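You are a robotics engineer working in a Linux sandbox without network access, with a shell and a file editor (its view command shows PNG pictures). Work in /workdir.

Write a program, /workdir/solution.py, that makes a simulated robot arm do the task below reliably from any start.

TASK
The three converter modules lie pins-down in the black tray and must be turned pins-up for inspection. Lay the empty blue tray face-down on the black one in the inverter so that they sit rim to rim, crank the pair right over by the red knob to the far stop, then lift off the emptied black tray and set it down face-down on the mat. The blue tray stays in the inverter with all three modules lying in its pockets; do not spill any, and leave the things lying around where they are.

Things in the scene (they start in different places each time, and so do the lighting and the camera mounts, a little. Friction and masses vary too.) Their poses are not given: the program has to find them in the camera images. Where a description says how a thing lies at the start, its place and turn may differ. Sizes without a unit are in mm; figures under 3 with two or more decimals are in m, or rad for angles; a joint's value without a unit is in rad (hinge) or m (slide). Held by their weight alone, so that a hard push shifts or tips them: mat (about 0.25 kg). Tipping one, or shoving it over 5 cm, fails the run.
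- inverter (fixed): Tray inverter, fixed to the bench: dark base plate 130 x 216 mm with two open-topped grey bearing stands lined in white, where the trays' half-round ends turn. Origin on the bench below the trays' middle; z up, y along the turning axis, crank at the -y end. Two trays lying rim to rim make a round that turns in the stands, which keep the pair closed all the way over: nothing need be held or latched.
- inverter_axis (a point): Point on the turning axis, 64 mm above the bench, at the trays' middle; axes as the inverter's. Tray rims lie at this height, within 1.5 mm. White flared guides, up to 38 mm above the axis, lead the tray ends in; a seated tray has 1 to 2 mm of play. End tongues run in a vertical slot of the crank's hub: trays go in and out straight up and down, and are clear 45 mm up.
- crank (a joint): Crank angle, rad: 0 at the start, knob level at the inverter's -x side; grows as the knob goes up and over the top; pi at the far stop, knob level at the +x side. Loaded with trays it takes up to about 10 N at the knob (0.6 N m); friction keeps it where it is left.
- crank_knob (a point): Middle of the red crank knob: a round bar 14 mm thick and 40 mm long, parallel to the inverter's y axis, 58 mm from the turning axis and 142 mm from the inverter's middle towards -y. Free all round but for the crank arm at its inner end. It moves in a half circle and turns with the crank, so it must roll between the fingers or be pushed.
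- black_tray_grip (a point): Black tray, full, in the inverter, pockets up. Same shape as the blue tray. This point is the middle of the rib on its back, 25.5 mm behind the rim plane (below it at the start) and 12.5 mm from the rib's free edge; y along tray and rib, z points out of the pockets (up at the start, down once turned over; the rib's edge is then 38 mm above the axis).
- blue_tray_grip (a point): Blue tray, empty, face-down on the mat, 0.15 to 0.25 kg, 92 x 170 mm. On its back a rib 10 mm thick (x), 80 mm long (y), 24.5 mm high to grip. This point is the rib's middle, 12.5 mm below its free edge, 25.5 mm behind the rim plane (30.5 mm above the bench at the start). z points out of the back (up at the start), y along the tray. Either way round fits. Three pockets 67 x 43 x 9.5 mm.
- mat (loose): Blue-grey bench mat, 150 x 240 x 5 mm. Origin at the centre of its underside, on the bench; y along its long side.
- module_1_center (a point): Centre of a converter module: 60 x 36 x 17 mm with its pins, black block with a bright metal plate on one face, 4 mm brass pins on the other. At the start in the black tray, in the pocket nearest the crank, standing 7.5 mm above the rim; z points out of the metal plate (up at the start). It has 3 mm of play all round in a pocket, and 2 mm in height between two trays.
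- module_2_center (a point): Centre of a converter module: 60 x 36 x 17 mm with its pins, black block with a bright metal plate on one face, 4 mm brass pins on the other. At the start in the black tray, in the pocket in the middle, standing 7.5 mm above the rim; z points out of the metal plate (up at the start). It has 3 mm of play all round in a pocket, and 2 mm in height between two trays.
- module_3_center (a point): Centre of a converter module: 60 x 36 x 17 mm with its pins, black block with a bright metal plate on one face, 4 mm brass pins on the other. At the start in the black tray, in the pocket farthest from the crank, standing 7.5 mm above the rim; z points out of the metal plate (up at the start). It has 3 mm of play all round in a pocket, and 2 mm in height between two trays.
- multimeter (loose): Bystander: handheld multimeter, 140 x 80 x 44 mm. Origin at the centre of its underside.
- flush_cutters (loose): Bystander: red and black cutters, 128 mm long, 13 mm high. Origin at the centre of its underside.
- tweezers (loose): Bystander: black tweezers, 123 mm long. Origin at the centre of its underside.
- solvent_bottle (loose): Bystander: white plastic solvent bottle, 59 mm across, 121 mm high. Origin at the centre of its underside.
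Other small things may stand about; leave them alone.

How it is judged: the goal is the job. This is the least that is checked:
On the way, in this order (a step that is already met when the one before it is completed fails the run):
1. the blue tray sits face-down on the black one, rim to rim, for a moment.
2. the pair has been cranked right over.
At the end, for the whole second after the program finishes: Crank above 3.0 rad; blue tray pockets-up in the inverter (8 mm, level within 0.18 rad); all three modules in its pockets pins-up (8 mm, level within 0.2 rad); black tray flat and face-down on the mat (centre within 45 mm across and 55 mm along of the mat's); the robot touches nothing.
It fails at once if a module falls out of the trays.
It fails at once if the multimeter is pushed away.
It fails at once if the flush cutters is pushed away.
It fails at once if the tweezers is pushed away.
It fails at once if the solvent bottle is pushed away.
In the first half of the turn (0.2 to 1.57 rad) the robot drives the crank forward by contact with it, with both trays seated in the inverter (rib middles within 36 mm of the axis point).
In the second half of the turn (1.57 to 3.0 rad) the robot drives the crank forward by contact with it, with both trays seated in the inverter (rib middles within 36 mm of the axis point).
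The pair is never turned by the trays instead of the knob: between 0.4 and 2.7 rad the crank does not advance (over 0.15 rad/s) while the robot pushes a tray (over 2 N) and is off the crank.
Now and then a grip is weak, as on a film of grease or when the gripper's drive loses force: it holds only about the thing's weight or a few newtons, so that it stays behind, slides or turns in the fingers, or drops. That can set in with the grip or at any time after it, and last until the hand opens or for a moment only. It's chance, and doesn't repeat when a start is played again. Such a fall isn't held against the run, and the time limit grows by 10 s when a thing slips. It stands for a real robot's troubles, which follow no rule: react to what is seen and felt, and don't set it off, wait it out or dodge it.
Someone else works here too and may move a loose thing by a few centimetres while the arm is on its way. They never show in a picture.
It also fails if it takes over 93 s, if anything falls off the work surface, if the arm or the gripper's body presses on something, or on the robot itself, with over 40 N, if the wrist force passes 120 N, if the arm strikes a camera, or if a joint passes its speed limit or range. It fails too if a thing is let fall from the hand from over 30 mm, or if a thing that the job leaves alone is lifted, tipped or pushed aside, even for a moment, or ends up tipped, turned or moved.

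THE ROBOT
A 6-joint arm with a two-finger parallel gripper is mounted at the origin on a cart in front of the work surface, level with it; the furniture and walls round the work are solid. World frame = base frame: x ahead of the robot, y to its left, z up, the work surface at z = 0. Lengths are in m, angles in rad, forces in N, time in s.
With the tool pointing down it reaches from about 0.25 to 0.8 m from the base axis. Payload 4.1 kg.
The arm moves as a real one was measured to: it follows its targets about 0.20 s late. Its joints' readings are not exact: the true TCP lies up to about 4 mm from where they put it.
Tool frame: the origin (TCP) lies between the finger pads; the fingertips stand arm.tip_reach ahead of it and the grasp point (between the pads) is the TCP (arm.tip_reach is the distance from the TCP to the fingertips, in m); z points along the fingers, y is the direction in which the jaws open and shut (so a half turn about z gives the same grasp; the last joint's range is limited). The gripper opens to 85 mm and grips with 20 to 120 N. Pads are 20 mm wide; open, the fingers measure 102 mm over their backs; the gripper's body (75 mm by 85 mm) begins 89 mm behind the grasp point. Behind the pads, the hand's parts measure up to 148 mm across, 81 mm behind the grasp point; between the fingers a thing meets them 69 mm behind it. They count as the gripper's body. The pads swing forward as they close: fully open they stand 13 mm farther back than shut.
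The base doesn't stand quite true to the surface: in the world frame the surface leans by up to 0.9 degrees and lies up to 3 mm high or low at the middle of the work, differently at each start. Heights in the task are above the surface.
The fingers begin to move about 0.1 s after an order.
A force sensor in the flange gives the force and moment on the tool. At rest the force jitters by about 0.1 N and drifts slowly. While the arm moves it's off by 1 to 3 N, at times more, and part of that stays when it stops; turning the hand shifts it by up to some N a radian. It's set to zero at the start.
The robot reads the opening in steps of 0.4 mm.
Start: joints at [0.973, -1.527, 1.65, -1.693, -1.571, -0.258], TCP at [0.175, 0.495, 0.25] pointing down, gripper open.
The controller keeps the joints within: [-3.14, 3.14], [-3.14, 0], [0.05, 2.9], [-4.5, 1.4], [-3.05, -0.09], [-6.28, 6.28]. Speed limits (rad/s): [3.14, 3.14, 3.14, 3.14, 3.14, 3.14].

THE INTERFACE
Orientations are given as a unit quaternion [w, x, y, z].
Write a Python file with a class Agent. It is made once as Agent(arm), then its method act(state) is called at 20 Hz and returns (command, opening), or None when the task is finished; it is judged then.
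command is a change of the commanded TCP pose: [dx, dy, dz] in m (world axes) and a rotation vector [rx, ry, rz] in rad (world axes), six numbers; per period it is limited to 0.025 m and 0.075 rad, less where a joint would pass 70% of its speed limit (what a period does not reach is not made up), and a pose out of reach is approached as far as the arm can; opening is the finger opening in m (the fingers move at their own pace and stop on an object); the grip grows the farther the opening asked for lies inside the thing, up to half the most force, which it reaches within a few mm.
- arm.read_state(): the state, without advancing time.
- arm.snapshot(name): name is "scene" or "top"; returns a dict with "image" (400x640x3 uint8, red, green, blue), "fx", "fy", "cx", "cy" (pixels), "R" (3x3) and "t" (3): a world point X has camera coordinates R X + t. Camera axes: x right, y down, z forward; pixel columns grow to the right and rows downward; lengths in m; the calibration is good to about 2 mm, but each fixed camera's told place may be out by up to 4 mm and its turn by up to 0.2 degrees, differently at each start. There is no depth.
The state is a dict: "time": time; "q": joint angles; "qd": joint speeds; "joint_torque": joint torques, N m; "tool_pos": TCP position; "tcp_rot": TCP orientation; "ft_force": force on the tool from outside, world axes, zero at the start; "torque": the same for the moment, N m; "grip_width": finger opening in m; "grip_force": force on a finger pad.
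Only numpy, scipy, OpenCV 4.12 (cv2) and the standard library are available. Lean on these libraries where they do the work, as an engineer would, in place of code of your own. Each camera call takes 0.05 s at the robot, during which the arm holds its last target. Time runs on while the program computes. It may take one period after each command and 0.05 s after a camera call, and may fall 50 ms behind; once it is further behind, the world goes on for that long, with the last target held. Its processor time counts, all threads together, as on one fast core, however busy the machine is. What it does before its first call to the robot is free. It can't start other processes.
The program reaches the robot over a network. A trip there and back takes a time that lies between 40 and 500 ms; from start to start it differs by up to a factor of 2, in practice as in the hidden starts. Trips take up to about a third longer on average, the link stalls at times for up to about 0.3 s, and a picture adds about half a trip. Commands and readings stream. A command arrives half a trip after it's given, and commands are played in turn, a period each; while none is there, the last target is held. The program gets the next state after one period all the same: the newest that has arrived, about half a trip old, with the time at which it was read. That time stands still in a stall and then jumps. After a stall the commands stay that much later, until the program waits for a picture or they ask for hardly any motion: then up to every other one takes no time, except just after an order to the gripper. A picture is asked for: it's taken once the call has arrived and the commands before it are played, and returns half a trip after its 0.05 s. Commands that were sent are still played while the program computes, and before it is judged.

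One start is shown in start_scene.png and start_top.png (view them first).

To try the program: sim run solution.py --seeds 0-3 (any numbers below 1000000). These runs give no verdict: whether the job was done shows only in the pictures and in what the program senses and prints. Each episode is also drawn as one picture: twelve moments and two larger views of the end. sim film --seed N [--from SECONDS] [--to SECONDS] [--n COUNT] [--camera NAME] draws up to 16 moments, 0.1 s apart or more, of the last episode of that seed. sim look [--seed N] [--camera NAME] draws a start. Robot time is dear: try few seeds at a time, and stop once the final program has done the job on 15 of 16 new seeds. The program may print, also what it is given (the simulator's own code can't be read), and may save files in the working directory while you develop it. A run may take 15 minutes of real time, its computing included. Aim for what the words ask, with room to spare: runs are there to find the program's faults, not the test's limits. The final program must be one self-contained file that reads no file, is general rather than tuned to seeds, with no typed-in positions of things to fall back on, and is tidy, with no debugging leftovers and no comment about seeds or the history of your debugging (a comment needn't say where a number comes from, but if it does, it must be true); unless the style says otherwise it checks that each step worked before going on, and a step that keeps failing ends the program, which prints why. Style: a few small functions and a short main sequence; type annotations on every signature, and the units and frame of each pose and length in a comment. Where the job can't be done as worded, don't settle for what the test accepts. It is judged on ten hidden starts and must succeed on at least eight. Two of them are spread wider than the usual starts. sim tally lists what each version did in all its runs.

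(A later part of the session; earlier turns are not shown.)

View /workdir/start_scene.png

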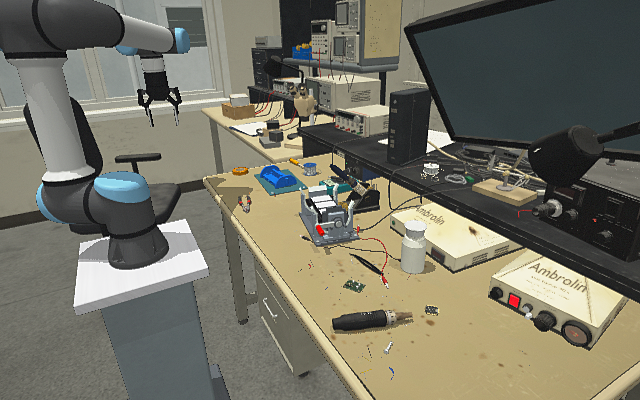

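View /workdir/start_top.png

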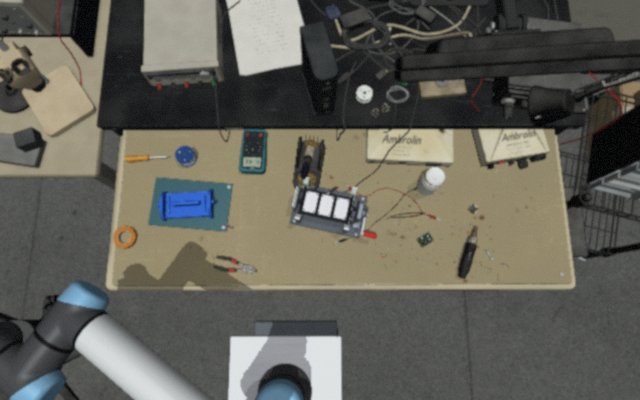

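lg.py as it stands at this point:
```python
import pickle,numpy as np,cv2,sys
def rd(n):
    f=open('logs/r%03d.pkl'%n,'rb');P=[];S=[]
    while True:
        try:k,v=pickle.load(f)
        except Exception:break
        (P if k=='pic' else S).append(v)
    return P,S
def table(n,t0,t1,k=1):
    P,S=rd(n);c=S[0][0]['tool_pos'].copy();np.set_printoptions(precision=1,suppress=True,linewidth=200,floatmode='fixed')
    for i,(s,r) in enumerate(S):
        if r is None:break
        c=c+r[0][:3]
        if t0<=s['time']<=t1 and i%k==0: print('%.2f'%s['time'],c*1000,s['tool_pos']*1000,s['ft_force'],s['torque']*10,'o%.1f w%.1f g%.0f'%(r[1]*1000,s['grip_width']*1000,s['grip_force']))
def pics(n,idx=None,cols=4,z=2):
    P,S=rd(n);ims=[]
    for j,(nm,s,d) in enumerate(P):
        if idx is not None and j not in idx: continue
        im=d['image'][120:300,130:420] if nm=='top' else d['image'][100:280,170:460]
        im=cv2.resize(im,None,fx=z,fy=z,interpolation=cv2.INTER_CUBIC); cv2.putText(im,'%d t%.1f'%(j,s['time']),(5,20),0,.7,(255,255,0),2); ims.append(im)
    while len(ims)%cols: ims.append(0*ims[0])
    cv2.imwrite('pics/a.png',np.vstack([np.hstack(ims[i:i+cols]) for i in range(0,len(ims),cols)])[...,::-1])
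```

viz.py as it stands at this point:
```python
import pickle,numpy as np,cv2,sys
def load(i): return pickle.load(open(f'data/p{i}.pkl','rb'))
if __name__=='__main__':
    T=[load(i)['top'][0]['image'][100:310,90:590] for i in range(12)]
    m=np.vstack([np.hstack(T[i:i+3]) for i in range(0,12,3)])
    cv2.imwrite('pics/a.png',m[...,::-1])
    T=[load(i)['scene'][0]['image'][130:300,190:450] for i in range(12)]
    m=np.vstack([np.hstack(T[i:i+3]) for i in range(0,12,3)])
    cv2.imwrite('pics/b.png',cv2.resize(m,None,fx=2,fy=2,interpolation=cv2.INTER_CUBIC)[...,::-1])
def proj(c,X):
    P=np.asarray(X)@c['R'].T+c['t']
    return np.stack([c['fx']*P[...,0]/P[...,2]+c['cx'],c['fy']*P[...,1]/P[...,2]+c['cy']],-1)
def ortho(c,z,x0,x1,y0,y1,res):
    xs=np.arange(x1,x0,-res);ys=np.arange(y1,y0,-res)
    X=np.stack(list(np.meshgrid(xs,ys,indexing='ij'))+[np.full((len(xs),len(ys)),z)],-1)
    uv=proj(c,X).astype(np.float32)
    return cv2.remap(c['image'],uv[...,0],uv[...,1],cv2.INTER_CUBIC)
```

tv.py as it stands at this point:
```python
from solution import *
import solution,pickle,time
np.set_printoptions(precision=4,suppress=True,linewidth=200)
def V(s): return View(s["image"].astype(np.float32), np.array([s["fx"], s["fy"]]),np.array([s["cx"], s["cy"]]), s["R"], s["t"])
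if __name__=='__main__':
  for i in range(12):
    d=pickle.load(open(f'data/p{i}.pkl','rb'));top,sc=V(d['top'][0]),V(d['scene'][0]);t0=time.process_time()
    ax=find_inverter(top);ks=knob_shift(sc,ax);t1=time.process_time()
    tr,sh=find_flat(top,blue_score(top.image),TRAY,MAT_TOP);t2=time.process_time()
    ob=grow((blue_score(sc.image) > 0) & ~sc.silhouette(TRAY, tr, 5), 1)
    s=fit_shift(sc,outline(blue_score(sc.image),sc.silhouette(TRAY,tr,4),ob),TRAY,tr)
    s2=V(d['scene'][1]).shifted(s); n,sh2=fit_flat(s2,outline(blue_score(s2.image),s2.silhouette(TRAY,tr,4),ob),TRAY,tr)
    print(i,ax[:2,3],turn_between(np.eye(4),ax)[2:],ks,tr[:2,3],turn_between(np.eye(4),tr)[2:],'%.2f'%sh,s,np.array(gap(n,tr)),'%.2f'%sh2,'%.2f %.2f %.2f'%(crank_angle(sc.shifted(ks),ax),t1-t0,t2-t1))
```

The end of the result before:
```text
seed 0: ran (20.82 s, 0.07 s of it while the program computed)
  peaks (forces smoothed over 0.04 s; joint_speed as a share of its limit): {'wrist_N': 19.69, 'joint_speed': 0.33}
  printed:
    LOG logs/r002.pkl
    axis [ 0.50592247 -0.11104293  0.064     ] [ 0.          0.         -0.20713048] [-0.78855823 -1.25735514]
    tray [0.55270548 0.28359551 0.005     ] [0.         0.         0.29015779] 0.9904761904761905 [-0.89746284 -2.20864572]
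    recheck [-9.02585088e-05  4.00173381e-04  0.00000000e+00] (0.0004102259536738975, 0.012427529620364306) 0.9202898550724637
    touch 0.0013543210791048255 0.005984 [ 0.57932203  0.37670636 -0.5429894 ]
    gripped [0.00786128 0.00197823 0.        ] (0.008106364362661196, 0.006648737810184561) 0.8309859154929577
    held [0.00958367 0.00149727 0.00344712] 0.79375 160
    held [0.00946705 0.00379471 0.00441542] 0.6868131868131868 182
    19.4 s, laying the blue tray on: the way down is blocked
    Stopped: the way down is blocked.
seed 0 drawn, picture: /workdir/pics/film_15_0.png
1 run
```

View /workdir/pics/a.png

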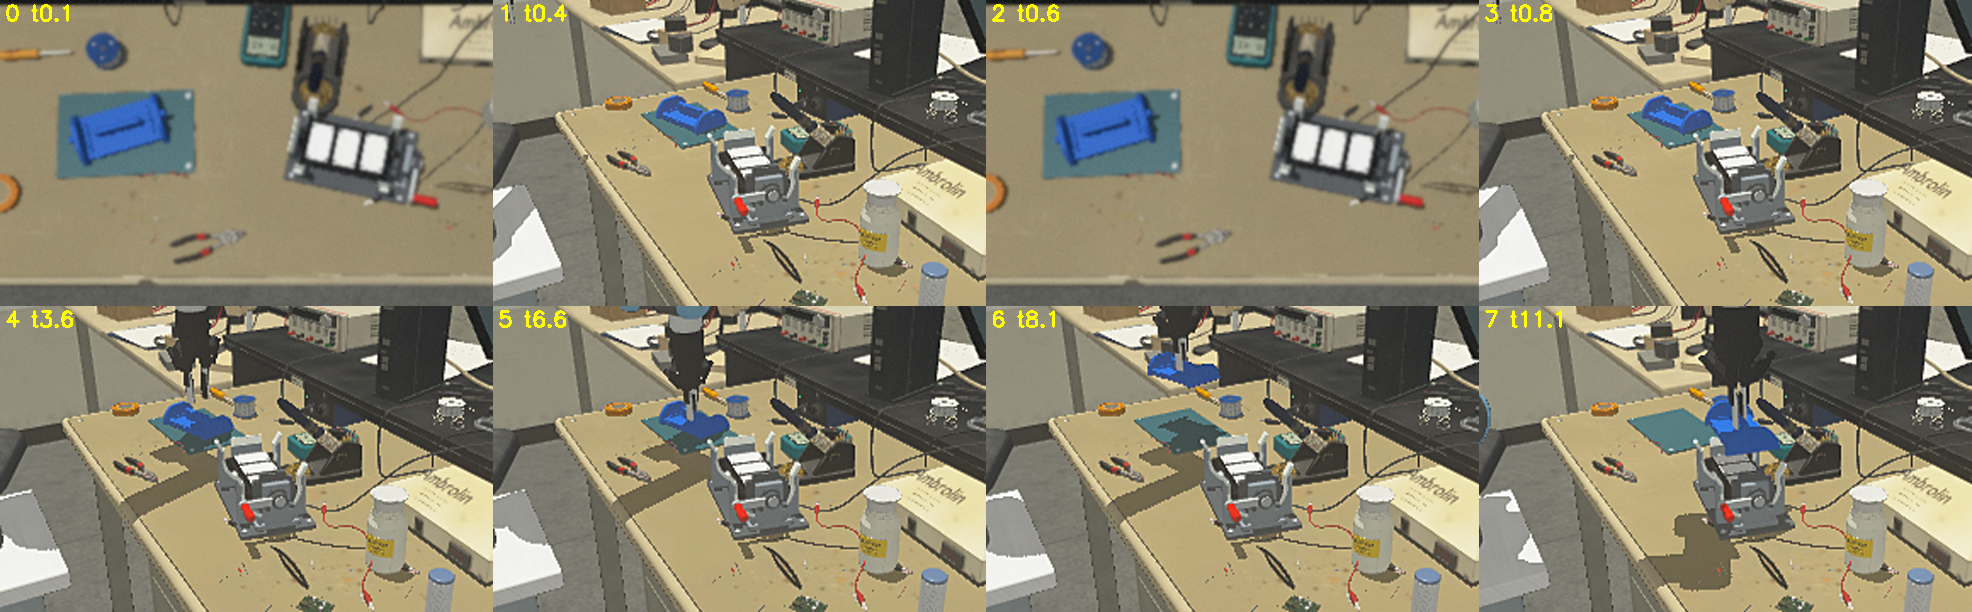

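```bash
cd /workdir; python3 -c "
from lg import *
table(2,11,20,2)"; sim film --seed 0 --from 12 --to 19 --n 4 --camera scene
```

View /workdir/pics/film_15_0.png

```text
11.17 [ 501.4 -112.5  159.4] [ 505.8 -111.0  165.2] [-1.9  0.6 -1.9] [0.4 0.6 0.0] o0.0 w6.0 g62
11.27 [ 497.5 -113.7  154.2] [ 505.8 -111.0  165.1] [-1.6  0.8 -1.8] [ 0.4  0.5 -0.0] o0.0 w6.0 g62
11.37 [ 496.8 -113.9  153.4] [ 504.8 -111.3  163.7] [-1.8  0.5 -1.5] [0.6 0.3 0.1] o0.0 w6.0 g62
11.47 [ 496.8 -113.9  153.4] [ 502.1 -112.2  160.3] [-1.6  0.3 -2.5] [ 0.3  0.6 -0.0] o0.0 w6.0 g62
11.57 [ 496.8 -113.9  153.4] [ 499.3 -113.0  156.5] [-1.6  0.5 -2.1] [0.2 0.9 0.0] o0.0 w6.0 g62
11.67 [ 496.8 -113.9  153.4] [ 497.8 -113.5  154.6] [-1.7 -0.1 -1.6] [0.1 0.8 0.0] o0.0 w6.0 g62
11.77 [ 496.8 -113.9  153.4] [ 497.1 -113.7  153.7] [-1.3  0.0 -1.9] [0.3 0.6 0.1] o0.0 w6.0 g62
11.87 [ 496.8 -113.9  153.4] [ 496.9 -113.8  153.4] [-1.6  0.0 -1.6] [ 0.3  0.6 -0.0] o0.0 w6.0 g62
11.97 [ 496.8 -113.9  151.4] [ 496.8 -113.8  153.3] [-1.2  0.6 -1.9] [ 0.3  0.5 -0.0] o0.0 w6.0 g62
12.07 [ 496.8 -113.9  149.7] [ 496.8 -113.8  153.2] [-0.7 -0.1 -1.8] [0.3 0.4 0.0] o0.0 w6.0 g62
12.17 [ 496.8 -113.9  149.4] [ 496.8 -113.8  152.9] [-1.2  0.2 -1.9] [0.2 0.5 0.0] o0.0 w6.0 g62
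12.27 [ 496.8 -113.9  148.2] [ 496.8 -113.8  151.7] [-1.7 -0.0 -1.8] [0.3 0.6 0.1] o0.0 w6.0 g62
12.37 [ 496.8 -113.9  147.0] [ 496.7 -113.8  150.5] [-1.3  0.5 -1.7] [0.3 0.7 0.1] o0.0 w6.0 g62
12.47 [ 496.8 -113.9  146.1] [ 496.7 -113.8  149.6] [-1.6  0.8 -1.5] [0.3 0.7 0.1] o0.0 w6.0 g62
12.57 [ 496.8 -113.9  145.0] [ 496.7 -113.8  148.5] [-1.4  0.8 -1.9] [0.3 0.6 0.1] o0.0 w6.0 g62
12.67 [ 496.8 -113.9  143.9] [ 496.7 -113.8  147.4] [-1.9  0.1 -1.7] [0.3 0.6 0.0] o0.0 w6.0 g62
12.77 [ 496.8 -113.9  142.9] [ 496.7 -113.8  146.4] [-1.4  0.3 -1.5] [0.4 0.7 0.1] o0.0 w6.0 g62
12.87 [ 496.8 -113.9  141.9] [ 496.7 -113.8  145.4] [-1.5  0.2 -1.6] [0.3 0.6 0.1] o0.0 w6.0 g62
12.97 [ 496.8 -113.9  140.8] [ 496.7 -113.8  144.3] [-1.4 -0.1 -1.3] [0.2 0.6 0.1] o0.0 w6.0 g62
13.07 [ 496.8 -113.9  139.8] [ 496.7 -113.8  143.3] [-0.9  0.4 -1.6] [0.2 0.5 0.0] o0.0 w6.0 g62
13.17 [ 496.8 -113.9  138.8] [ 496.7 -113.8  142.3] [-1.6  0.5 -1.3] [0.3 0.6 0.2] o0.0 w6.0 g62
13.27 [ 496.8 -113.9  137.7] [ 496.7 -113.8  141.2] [-1.7  0.3 -1.8] [0.1 0.7 0.1] o0.0 w6.0 g62
13.37 [ 496.8 -113.9  136.7] [ 496.7 -113.8  140.2] [-1.9  0.3 -1.6] [ 0.2  0.8 -0.0] o0.0 w6.0 g62
13.47 [ 496.8 -113.9  135.6] [ 496.7 -113.8  139.1] [-2.0  0.6 -1.8] [0.2 0.7 0.1] o0.0 w6.0 g62
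13.57 [ 496.8 -113.9  134.6] [ 496.7 -113.8  138.1] [-2.2  0.4 -1.7] [0.2 0.7 0.0] o0.0 w6.0 g62
13.67 [ 496.8 -113.9  133.5] [ 496.7 -113.8  137.0] [-1.4  0.3 -1.8] [0.2 0.7 0.1] o0.0 w6.0 g62
13.77 [ 496.8 -113.9  132.5] [ 496.7 -113.8  136.0] [-1.6  0.9 -0.6] [ 1.6  0.7 -0.1] o0.0 w6.0 g62
13.87 [ 496.8 -113.9  131.6] [ 496.9 -113.7  135.1] [-1.5  3.3  3.1] [ 6.9  0.8 -0.5] o0.0 w6.0 g63
13.97 [ 496.8 -113.8  133.1] [ 497.1 -113.6  134.3] [-1.8  6.0  6.8] [13.0  1.3 -0.9] o0.0 w6.0 g63
14.07 [ 496.8 -113.7  132.4] [ 497.2 -113.4  133.6] [-1.3  9.1 10.2] [19.2  1.5 -1.2] o0.0 w6.0 g63
14.17 [ 496.8 -113.6  132.2] [ 497.3 -113.3  133.4] [-1.1  9.2 10.4] [19.1  0.8 -1.1] o0.0 w6.0 g64
14.27 [ 496.8 -113.5  132.3] [ 497.3 -113.2  133.5] [-1.5  8.4 10.1] [19.0  0.6 -1.0] o0.0 w6.0 g63
14.37 [ 496.8 -113.4  132.0] [ 497.4 -113.1  133.2] [-1.4  9.4 11.2] [20.1  1.1 -1.1] o0.0 w6.0 g64
14.47 [ 496.8 -113.3  131.9] [ 497.4 -113.1  133.1] [-0.8  9.2 11.3] [20.1  0.4 -1.0] o0.0 w6.0 g64
14.57 [ 496.8 -113.2  131.8] [ 497.4 -113.0  133.0] [-0.7  8.9 11.6] [19.5 -0.1 -0.9] o0.0 w6.0 g64
14.67 [ 496.8 -113.1  131.7] [ 497.5 -112.9  132.9] [-0.5  9.0 11.6] [19.7 -0.6 -0.8] o0.0 w6.0 g64
14.77 [ 496.8 -113.0  131.6] [ 497.5 -112.8  132.8] [-0.2  9.3 11.4] [19.5 -0.8 -0.6] o0.0 w6.0 g64
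14.87 [ 496.8 -112.9  131.5] [ 497.5 -112.7  132.7] [-0.5  9.4 11.2] [19.3 -1.0 -0.7] o0.0 w6.0 g64
14.97 [ 496.8 -112.8  131.3] [ 497.5 -112.6  132.5] [-0.3  9.0 11.6] [19.4 -1.3 -0.6] o0.0 w6.0 g64
15.07 [ 496.8 -112.7  131.2] [ 497.5 -112.5  132.4] [-0.3  9.4 11.4] [19.5 -1.6 -0.6] o0.0 w6.0 g64
15.17 [ 496.8 -112.6  131.1] [ 497.5 -112.4  132.3] [-0.4  9.2 11.7] [19.3 -1.6 -0.6] o0.0 w6.0 g64
15.27 [ 496.8 -112.5  131.0] [ 497.5 -112.3  132.2] [-0.0  9.0 11.7] [19.3 -1.8 -0.5] o0.0 w6.0 g64
15.37 [ 496.8 -112.3  130.9] [ 497.5 -112.2  132.1] [-0.3  9.2 11.3] [19.1 -1.9 -0.5] o0.0 w6.0 g64
15.47 [ 496.8 -112.3  129.9] [ 497.2 -112.2  131.7] [-0.5  3.8 -1.9] [11.7 -2.6 -0.2] o0.0 w6.0 g62
15.57 [ 496.8 -112.3  127.9] [ 496.8 -112.1  131.0] [-0.9  2.7 -1.5] [ 8.4 -1.5 -0.3] o0.0 w6.0 g62
15.67 [ 496.8 -112.3  127.3] [ 496.8 -112.1  130.8] [-1.1  2.3 -1.5] [ 7.1 -0.8 -0.2] o0.0 w6.0 g62
15.77 [ 496.8 -112.3  126.4] [ 496.8 -112.0  129.9] [-1.0  2.0 -1.1] [ 6.6 -0.8 -0.2] o0.0 w6.0 g62
15.87 [ 496.8 -112.3  125.1] [ 496.8 -112.0  128.6] [-1.3  2.6 -1.5] [ 6.4 -0.5 -0.2] o0.0 w6.0 g62
15.97 [ 496.8 -112.3  124.1] [ 496.8 -112.0  127.6] [-1.1  2.6 -1.6] [ 6.4 -0.6 -0.3] o0.0 w6.0 g62
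16.07 [ 496.8 -112.3  123.1] [ 496.8 -112.0  126.6] [-1.0  2.1 -1.6] [ 6.6 -0.6 -0.3] o0.0 w6.0 g62
16.17 [ 496.8 -112.3  122.0] [ 496.8 -112.0  125.5] [-1.2  2.3 -1.4] [ 6.6 -0.6 -0.3] o0.0 w6.0 g62
16.27 [ 496.8 -112.3  121.0] [ 496.8 -112.0  124.5] [-1.1  2.0 -1.1] [ 6.8 -0.5 -0.3] o0.0 w6.0 g62
16.37 [ 496.8 -112.2  120.0] [ 496.8 -112.0  123.5] [-1.3  2.2 -1.1] [ 6.9 -0.5 -0.2] o0.0 w6.0 g62
16.47 [ 496.8 -112.2  118.9] [ 496.8 -111.9  122.4] [-1.2  3.0 -0.7] [ 8.7 -1.5 -0.5] o0.0 w6.0 g62
16.57 [ 496.8 -112.2  120.4] [ 497.0 -111.9  121.6] [0.1 5.2 3.3] [11.7 -2.9 -1.4] o0.0 w6.0 g63
16.67 [ 496.8 -112.1  119.7] [ 497.3 -111.9  120.9] [-0.3  6.9  9.3] [15.7 -1.6 -1.9] o0.0 w6.0 g63
16.77 [ 496.8 -112.0  119.3] [ 497.5 -111.9  120.5] [-1.6  7.7 14.7] [18.6  3.4 -2.0] o0.0 w6.0 g64
16.87 [ 496.8 -112.0  119.3] [ 497.5 -111.9  120.5] [-0.7  7.2 11.1] [15.8  0.5 -2.0] o0.0 w6.0 g64
16.97 [ 496.8 -111.9  119.3] [ 497.5 -111.8  120.5] [-1.6  6.9 13.4] [16.0  2.8 -2.1] o0.0 w6.0 g64
17.07 [ 496.8 -111.8  119.2] [ 497.5 -111.8  120.4] [-1.6  6.7 14.6] [15.4  3.9 -2.0] o0.0 w6.0 g64
17.17 [ 496.8 -111.8  119.2] [ 497.5 -111.8  120.4] [-1.7  6.2 15.0] [14.0  3.9 -1.9] o0.0 w6.0 g64
17.27 [ 496.8 -111.7  119.2] [ 497.5 -111.8  120.4] [-1.6  6.1 15.0] [12.8  4.2 -2.0] o0.0 w6.0 g64
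17.37 [ 496.8 -111.6  119.1] [ 497.5 -111.8  120.3] [-1.9  5.5 15.4] [11.6  4.4 -1.9] o0.0 w6.0 g64
17.47 [ 496.8 -111.6  119.1] [ 497.5 -111.8  120.3] [-1.7  4.8 15.8] [10.4  4.7 -2.0] o0.0 w6.0 g64
17.57 [ 496.8 -111.6  119.1] [ 497.6 -111.7  120.3] [-1.9  4.9 15.2] [ 9.5  4.9 -1.9] o0.0 w6.0 g64
17.67 [ 496.8 -111.5  119.1] [ 497.6 -111.7  120.3] [-2.0  4.1 16.1] [ 8.4  5.1 -1.9] o0.0 w6.0 g64
17.77 [ 496.8 -111.5  119.1] [ 497.6 -111.7  120.3] [-2.2  4.0 15.9] [ 7.7  5.0 -2.0] o0.0 w6.0 g64
17.87 [ 496.8 -111.5  119.1] [ 497.6 -111.7  120.3] [-1.9  3.6 16.1] [ 6.9  5.2 -1.9] o0.0 w6.0 g64
17.97 [ 496.8 -111.4  119.1] [ 497.6 -111.7  120.3] [-2.1  3.4 15.8] [ 6.2  5.1 -1.9] o0.0 w6.0 g64
18.07 [ 496.8 -111.4  119.1] [ 497.6 -111.7  120.3] [-2.1  3.7 16.3] [ 5.5  5.2 -2.0] o0.0 w6.0 g64
18.17 [ 496.8 -111.4  119.1] [ 497.6 -111.7  120.3] [-1.9  3.6 16.0] [ 5.2  5.2 -1.9] o0.0 w6.0 g64
18.27 [ 496.8 -111.4  119.1] [ 497.6 -111.7  120.3] [-1.9  3.3 15.6] [ 4.6  5.0 -1.9] o0.0 w6.0 g64
18.37 [ 496.8 -111.4  119.0] [ 497.6 -111.7  120.2] [-2.0  2.8 15.8] [ 4.2  4.7 -1.9] o0.0 w6.0 g64
18.47 [ 496.8 -111.4  119.0] [ 497.6 -111.7  120.2] [-1.7  2.6 15.5] [ 3.8  4.9 -1.9] o0.0 w6.0 g64
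18.57 [ 496.8 -111.4  119.0] [ 497.6 -111.7  120.2] [-1.9  2.8 15.9] [ 3.4  4.9 -1.8] o0.0 w6.0 g64
18.67 [ 496.8 -111.4  119.0] [ 497.6 -111.7  120.2] [-2.1  2.6 15.8] [ 3.2  4.9 -1.9] o0.0 w6.0 g64
18.77 [ 496.8 -111.3  119.0] [ 497.6 -111.7  120.2] [-2.1  2.5 15.7] [ 3.0  4.9 -1.9] o0.0 w6.0 g64
18.87 [ 496.8 -111.3  119.0] [ 497.6 -111.7  120.2] [-1.6  2.4 15.9] [ 2.9  4.9 -1.8] o0.0 w6.0 g64
18.97 [ 496.8 -111.3  119.0] [ 497.6 -111.7  120.2] [-2.2  2.7 15.8] [ 2.7  4.9 -1.9] o0.0 w6.0 g64
19.07 [ 496.8 -111.3  119.0] [ 497.6 -111.7  120.2] [-1.8  2.4 15.6] [ 2.5  4.8 -1.8] o0.0 w6.0 g64
19.17 [ 496.8 -111.3  119.0] [ 497.6 -111.7  120.2] [-1.4  2.5 15.6] [ 2.4  5.0 -1.9] o0.0 w6.0 g64
19.27 [ 496.8 -111.3  119.0] [ 497.6 -111.7  120.2] [-1.8  2.3 15.6] [ 2.2  4.8 -1.9] o0.0 w6.0 g64
19.37 [ 497.6 -111.7  120.2] [ 497.6 -111.7  120.2] [-2.1  2.1 15.7] [ 2.0  4.8 -1.8] o0.0 w6.0 g64
picture: /workdir/pics/part_0_0.png
```

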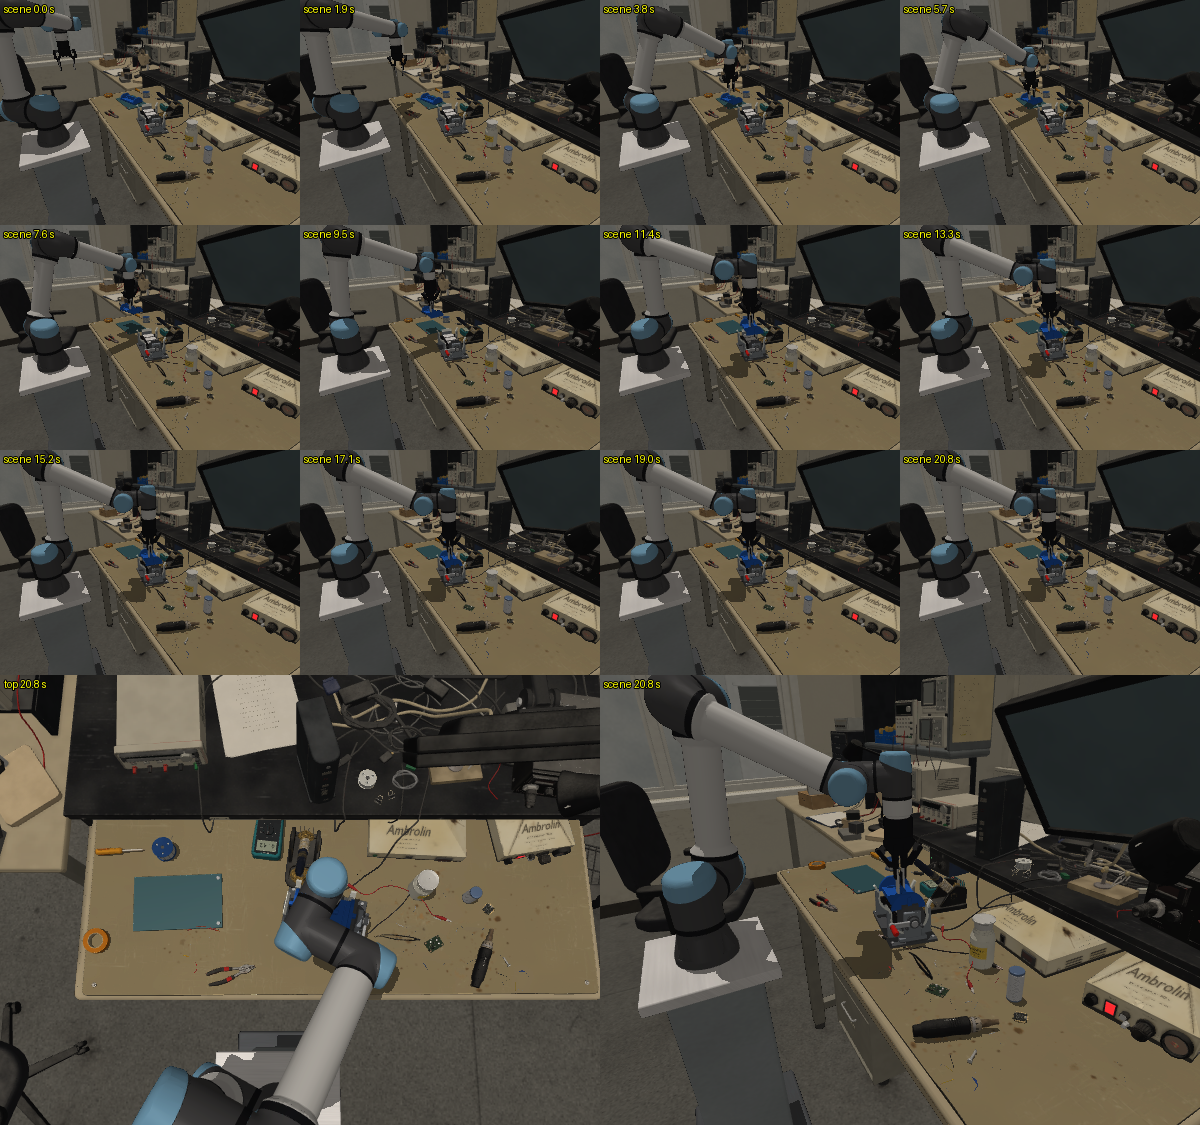

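```bash
cd /workdir; sim film --seed 0 --from 19 --to 20 --n 1 --camera scene;python3 -c "
import cv2,numpy as np,glob
from lg import *
a=cv2.imread('pics/film_15_0.png')[860:970,850:970]
a=(255*(a/255.)**.6).astype(np.uint8)
P,S=rd(2);b=P[7][2]['image'][150:260,270:390,::-1]
cv2.imwrite('pics/a.png',cv2.resize(np.hstack([a,b]),None,fx=8,fy=8,interpolation=cv2.INTER_CUBIC))
for f in glob.glob('pics/part*'):print(f,cv2.imread(f).shape)
from viz import load
ims=[cv2.resize(load(i)['scene'][0]['image'][v:v+80,u:u+80,::-1],None,fx=8,fy=8,interpolation=cv2.INTER_LANCZOS4) for i,u,v in ((2,275,192),(11,272,193),(10,290,180))]
cv2.imwrite('pics/b.png',(255*(np.hstack(ims)/255.)**.7).astype(np.uint8))
"
```

View /workdir/pics/a.png

View /workdir/pics/b.png

```text
picture: /workdir/pics/part_1_0.png
pics/part_0_0.png (900, 1200, 3)
pics/part_1_0.png (450, 1200, 3)
```

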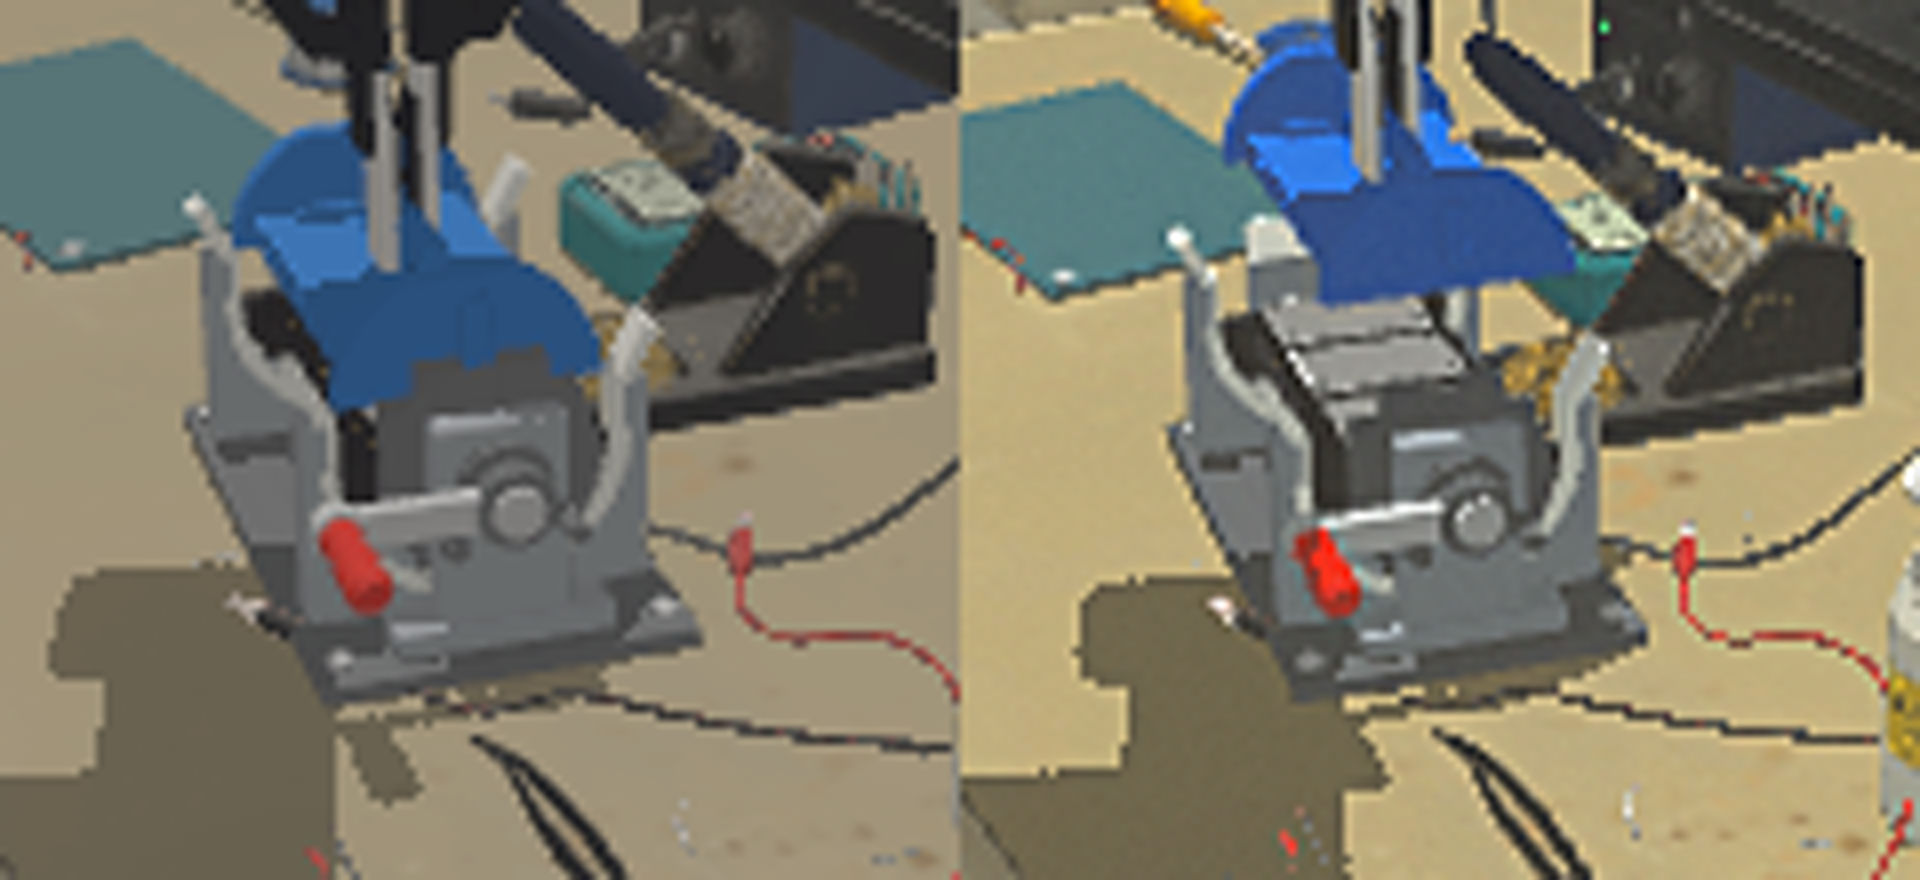

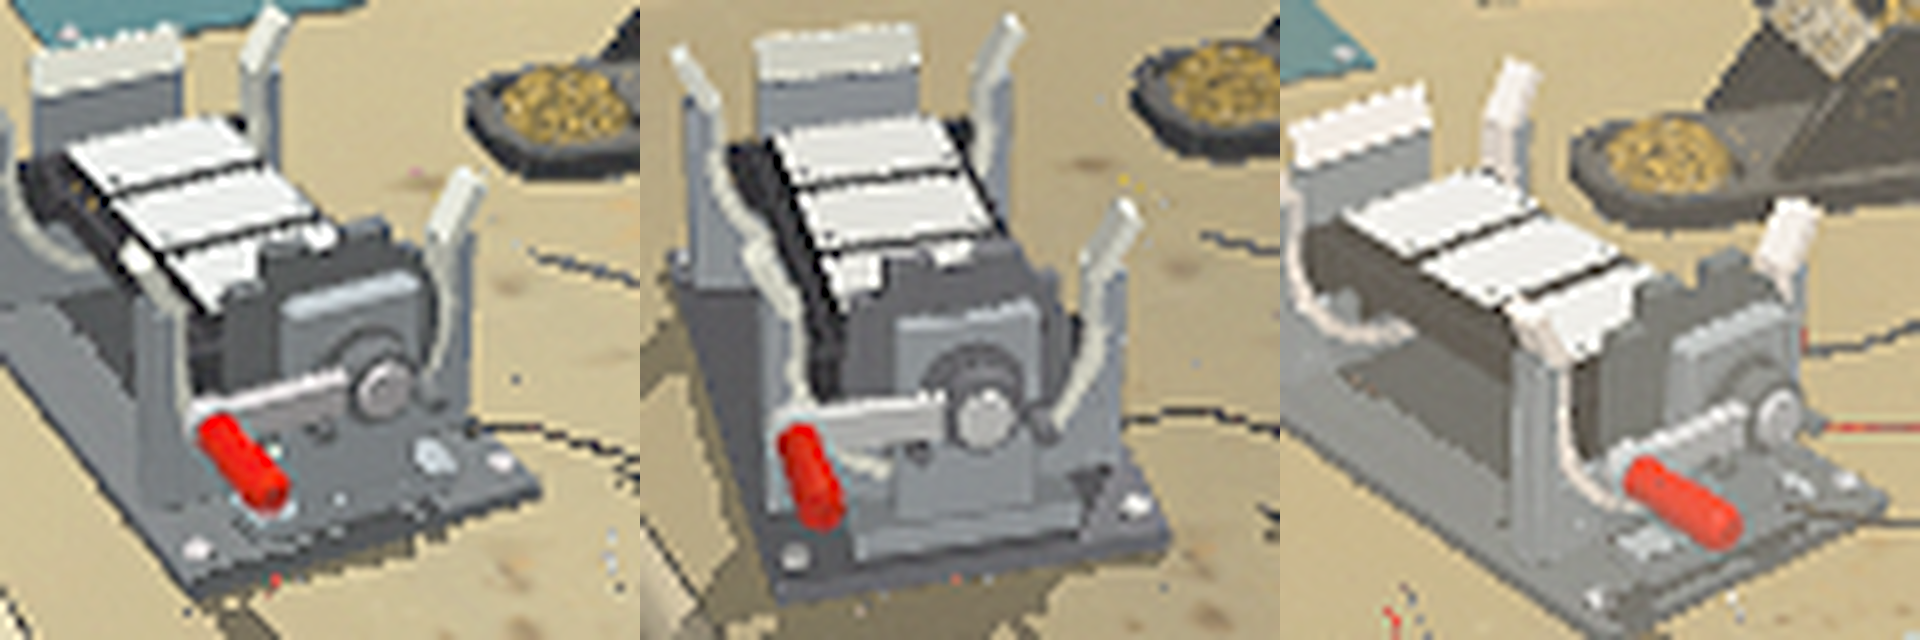

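```bash
cd /workdir; cat > tv2.py <<'E'
from tv import *
PL=[box((-.0295,.0295),(y-.0175,y+.0175),(.0075,)) for y in (-POCKET_PITCH,0,POCKET_PITCH)]
BASE=[box((-.065,.065),(-.116,.100),(-.064,-.056))]
rows=[]
for i in range(12):
  d=pickle.load(open(f'data/p{i}.pkl','rb'))
  for k in (0,1):
    top=V(d['top'][k]);ax=find_inverter(top)
    g=top.image.mean(2);m=top.silhouette(PL,ax);lv=(np.median(g[m])+30)/2
    pts=outline(g-lv,cv2.erode(m.astype(np.uint8),np.ones((5,5)))>0)
    f,s=fit_flat(top,pts,PL,ax);a=np.linalg.inv(ax)@f
    ind=[]
    for p in PL:
        q=pts[abs(misfit(top,pts,[p],f))<1.2]; e=fit_flat(top,q,[p],ax)[0]; ind.append(turn_between(ax,e)[2])
    r,gg,b=cv2.split(top.image);sc=0.08-(r-b)/(r+b+10)
    pts=outline(sc,top.silhouette(BASE,ax));L=apply(np.linalg.inv(ax),top.lift(pts,0.002));q=L[(abs(L[:,0]+.065)<.005)&(L[:,1]>-.05)&(L[:,1]<.095)]
    q=L[(abs(L[:,0]+.065)<.005)&(L[:,1]>-.1)&(L[:,1]<.09)]
    c=least_squares(lambda x:(q[:,0]-x[0]-x[1]*q[:,1])*1000,[-.065,0],loss='cauchy',f_scale=.7).x
    rs=red_score(top.image);kn=[box((-.065,-.051),(-.162,-.122),(0,))];P=apply(np.linalg.inv(ax),top.lift(outline(rs,top.silhouette(kn,ax)),.064))
    mid=P[abs(P[:,1]+.142)<.012];kx=(mid[mid[:,0]>-.058,0].mean()+mid[mid[:,0]<-.058,0].mean())/2
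    rows.append(np.r_[a[:2,3]*1000,turn_between(ax,f)[2],ind,-c[1],c[0]*1000,kx*1000,(kx+.058)/.142,P[:,1].min()*1000,P[:,1].max()*1000]);print(i,rows[-1])
rows=np.array(rows);print(rows.mean(0));print(rows.std(0));print((rows[:,2]-rows[:,6]).std())
E
python3 tv2.py
```

```text
0 [   0.5108   -0.3386   -0.0047   -0.005    -0.0174   -0.0045   -0.0051  -63.7914  -57.9281    0.0005 -162.9709 -123.7871]
0 [   0.4902   -0.3199   -0.0052   -0.0007   -0.0151   -0.0002   -0.0055  -63.7562  -58.0234   -0.0002 -163.0128 -123.7656]
1 [   0.1884    0.0051   -0.0017    0.011     0.0183   -0.0033   -0.009   -63.6072  -58.9375   -0.0066 -163.7519 -124.7277]
1 [   0.2134    0.0671   -0.0014    0.0085    0.0182   -0.0044   -0.009   -63.6968  -58.9183   -0.0065 -163.5068 -124.6523]
2 [   0.3092   -0.0019   -0.0066    0.0038   -0.0041    0.0113    0.0028  -63.1662  -57.1373    0.0061 -162.1672 -124.06  ]
2 [   0.2742    0.1042   -0.0071    0.003    -0.0053    0.0111    0.0014  -63.2417  -57.2705    0.0051 -162.0975 -123.9215]
3 [   0.1032   -0.2213   -0.0166   -0.0075   -0.0145   -0.008    -0.0054  -63.2145  -57.8785    0.0009 -163.5555 -124.471 ]
3 [   0.0585   -0.2416   -0.0167    0.0037   -0.0146   -0.0088   -0.0064  -63.2491  -58.0039   -0.     -163.3515 -124.5018]
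4 [   0.2785   -0.1868   -0.0088    0.0004   -0.0042   -0.0066   -0.0052  -63.7331  -58.0359   -0.0003 -161.9677 -123.9456]
4 [   0.2494   -0.2258   -0.008     0.0013   -0.0031   -0.0049   -0.0055  -63.7321  -58.0087   -0.0001 -162.0807 -123.9986]
5 [   0.3188   -0.1341   -0.006     0.0023    0.0158    0.0245    0.0022  -62.4898  -57.1651    0.0059 -161.5039 -123.6659]
5 [   0.2042   -0.0955   -0.0054    0.0014    0.0167    0.0216    0.0021  -62.6104  -57.2616    0.0052 -161.4778 -123.5908]
6 [   0.0334    0.0473   -0.0097    0.0019    0.0104    0.0191   -0.0052  -65.2506  -57.8129    0.0013 -161.7541 -124.309 ]
6 [  -0.0383   -0.0667   -0.0088    0.0028    0.0045    0.0176   -0.0032  -65.4278  -57.7417    0.0018 -161.7669 -124.4231]
7 [   0.4096    0.0362   -0.0075   -0.0153   -0.0054   -0.0003   -0.0037  -62.6138  -58.2536   -0.0018 -162.4144 -124.2666]
7 [   0.438    -0.0382   -0.0067   -0.013    -0.0045   -0.       -0.0035  -62.6259  -58.2369   -0.0017 -162.5723 -124.2032]
8 [   0.2495   -0.2639    0.0016   -0.0015    0.0079    0.001    -0.0032  -63.3564  -58.6249   -0.0044 -163.3605 -124.4698]
8 [   0.1461   -0.3085    0.0024   -0.0059    0.0083    0.0013   -0.0014  -63.4567  -58.6642   -0.0047 -163.3515 -124.4386]
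9 [   0.1191   -0.1108   -0.0073   -0.0125    0.0106   -0.0149   -0.0074  -65.2528  -58.3363   -0.0024 -161.9644 -124.7265]
9 [   0.1316   -0.0344   -0.0087   -0.0134    0.0087   -0.0166   -0.0087  -65.264   -58.5716   -0.004  -161.7966 -124.4815]
10 [   0.1149    0.0209   -0.0107   -0.0049    0.0034   -0.0098   -0.0042  -64.3586  -57.9515    0.0003 -162.8898 -125.6723]
10 [   0.0531   -0.028    -0.0117   -0.0039    0.003    -0.0096   -0.0045  -64.3627  -57.982     0.0001 -162.878  -125.685 ]
11 [   0.1563   -0.0939   -0.0198   -0.0171   -0.0107    0.001    -0.0058  -63.6495  -57.9311    0.0005 -162.3148 -125.3718]
11 [   0.146    -0.1245   -0.0202   -0.0164   -0.0118    0.0016   -0.0061  -63.7604  -58.1447   -0.001  -162.3297 -125.3738]
[   0.2149   -0.1064   -0.0081   -0.0032    0.0006    0.0008   -0.0041  -63.7362  -58.0342   -0.0002 -162.5349 -124.4379]
[0.1415 0.1282 0.0057 0.0078 0.0111 0.0111 0.0033 0.8469 0.4898 0.0034 0.6879 0.5839]
0.005996141763426215
```

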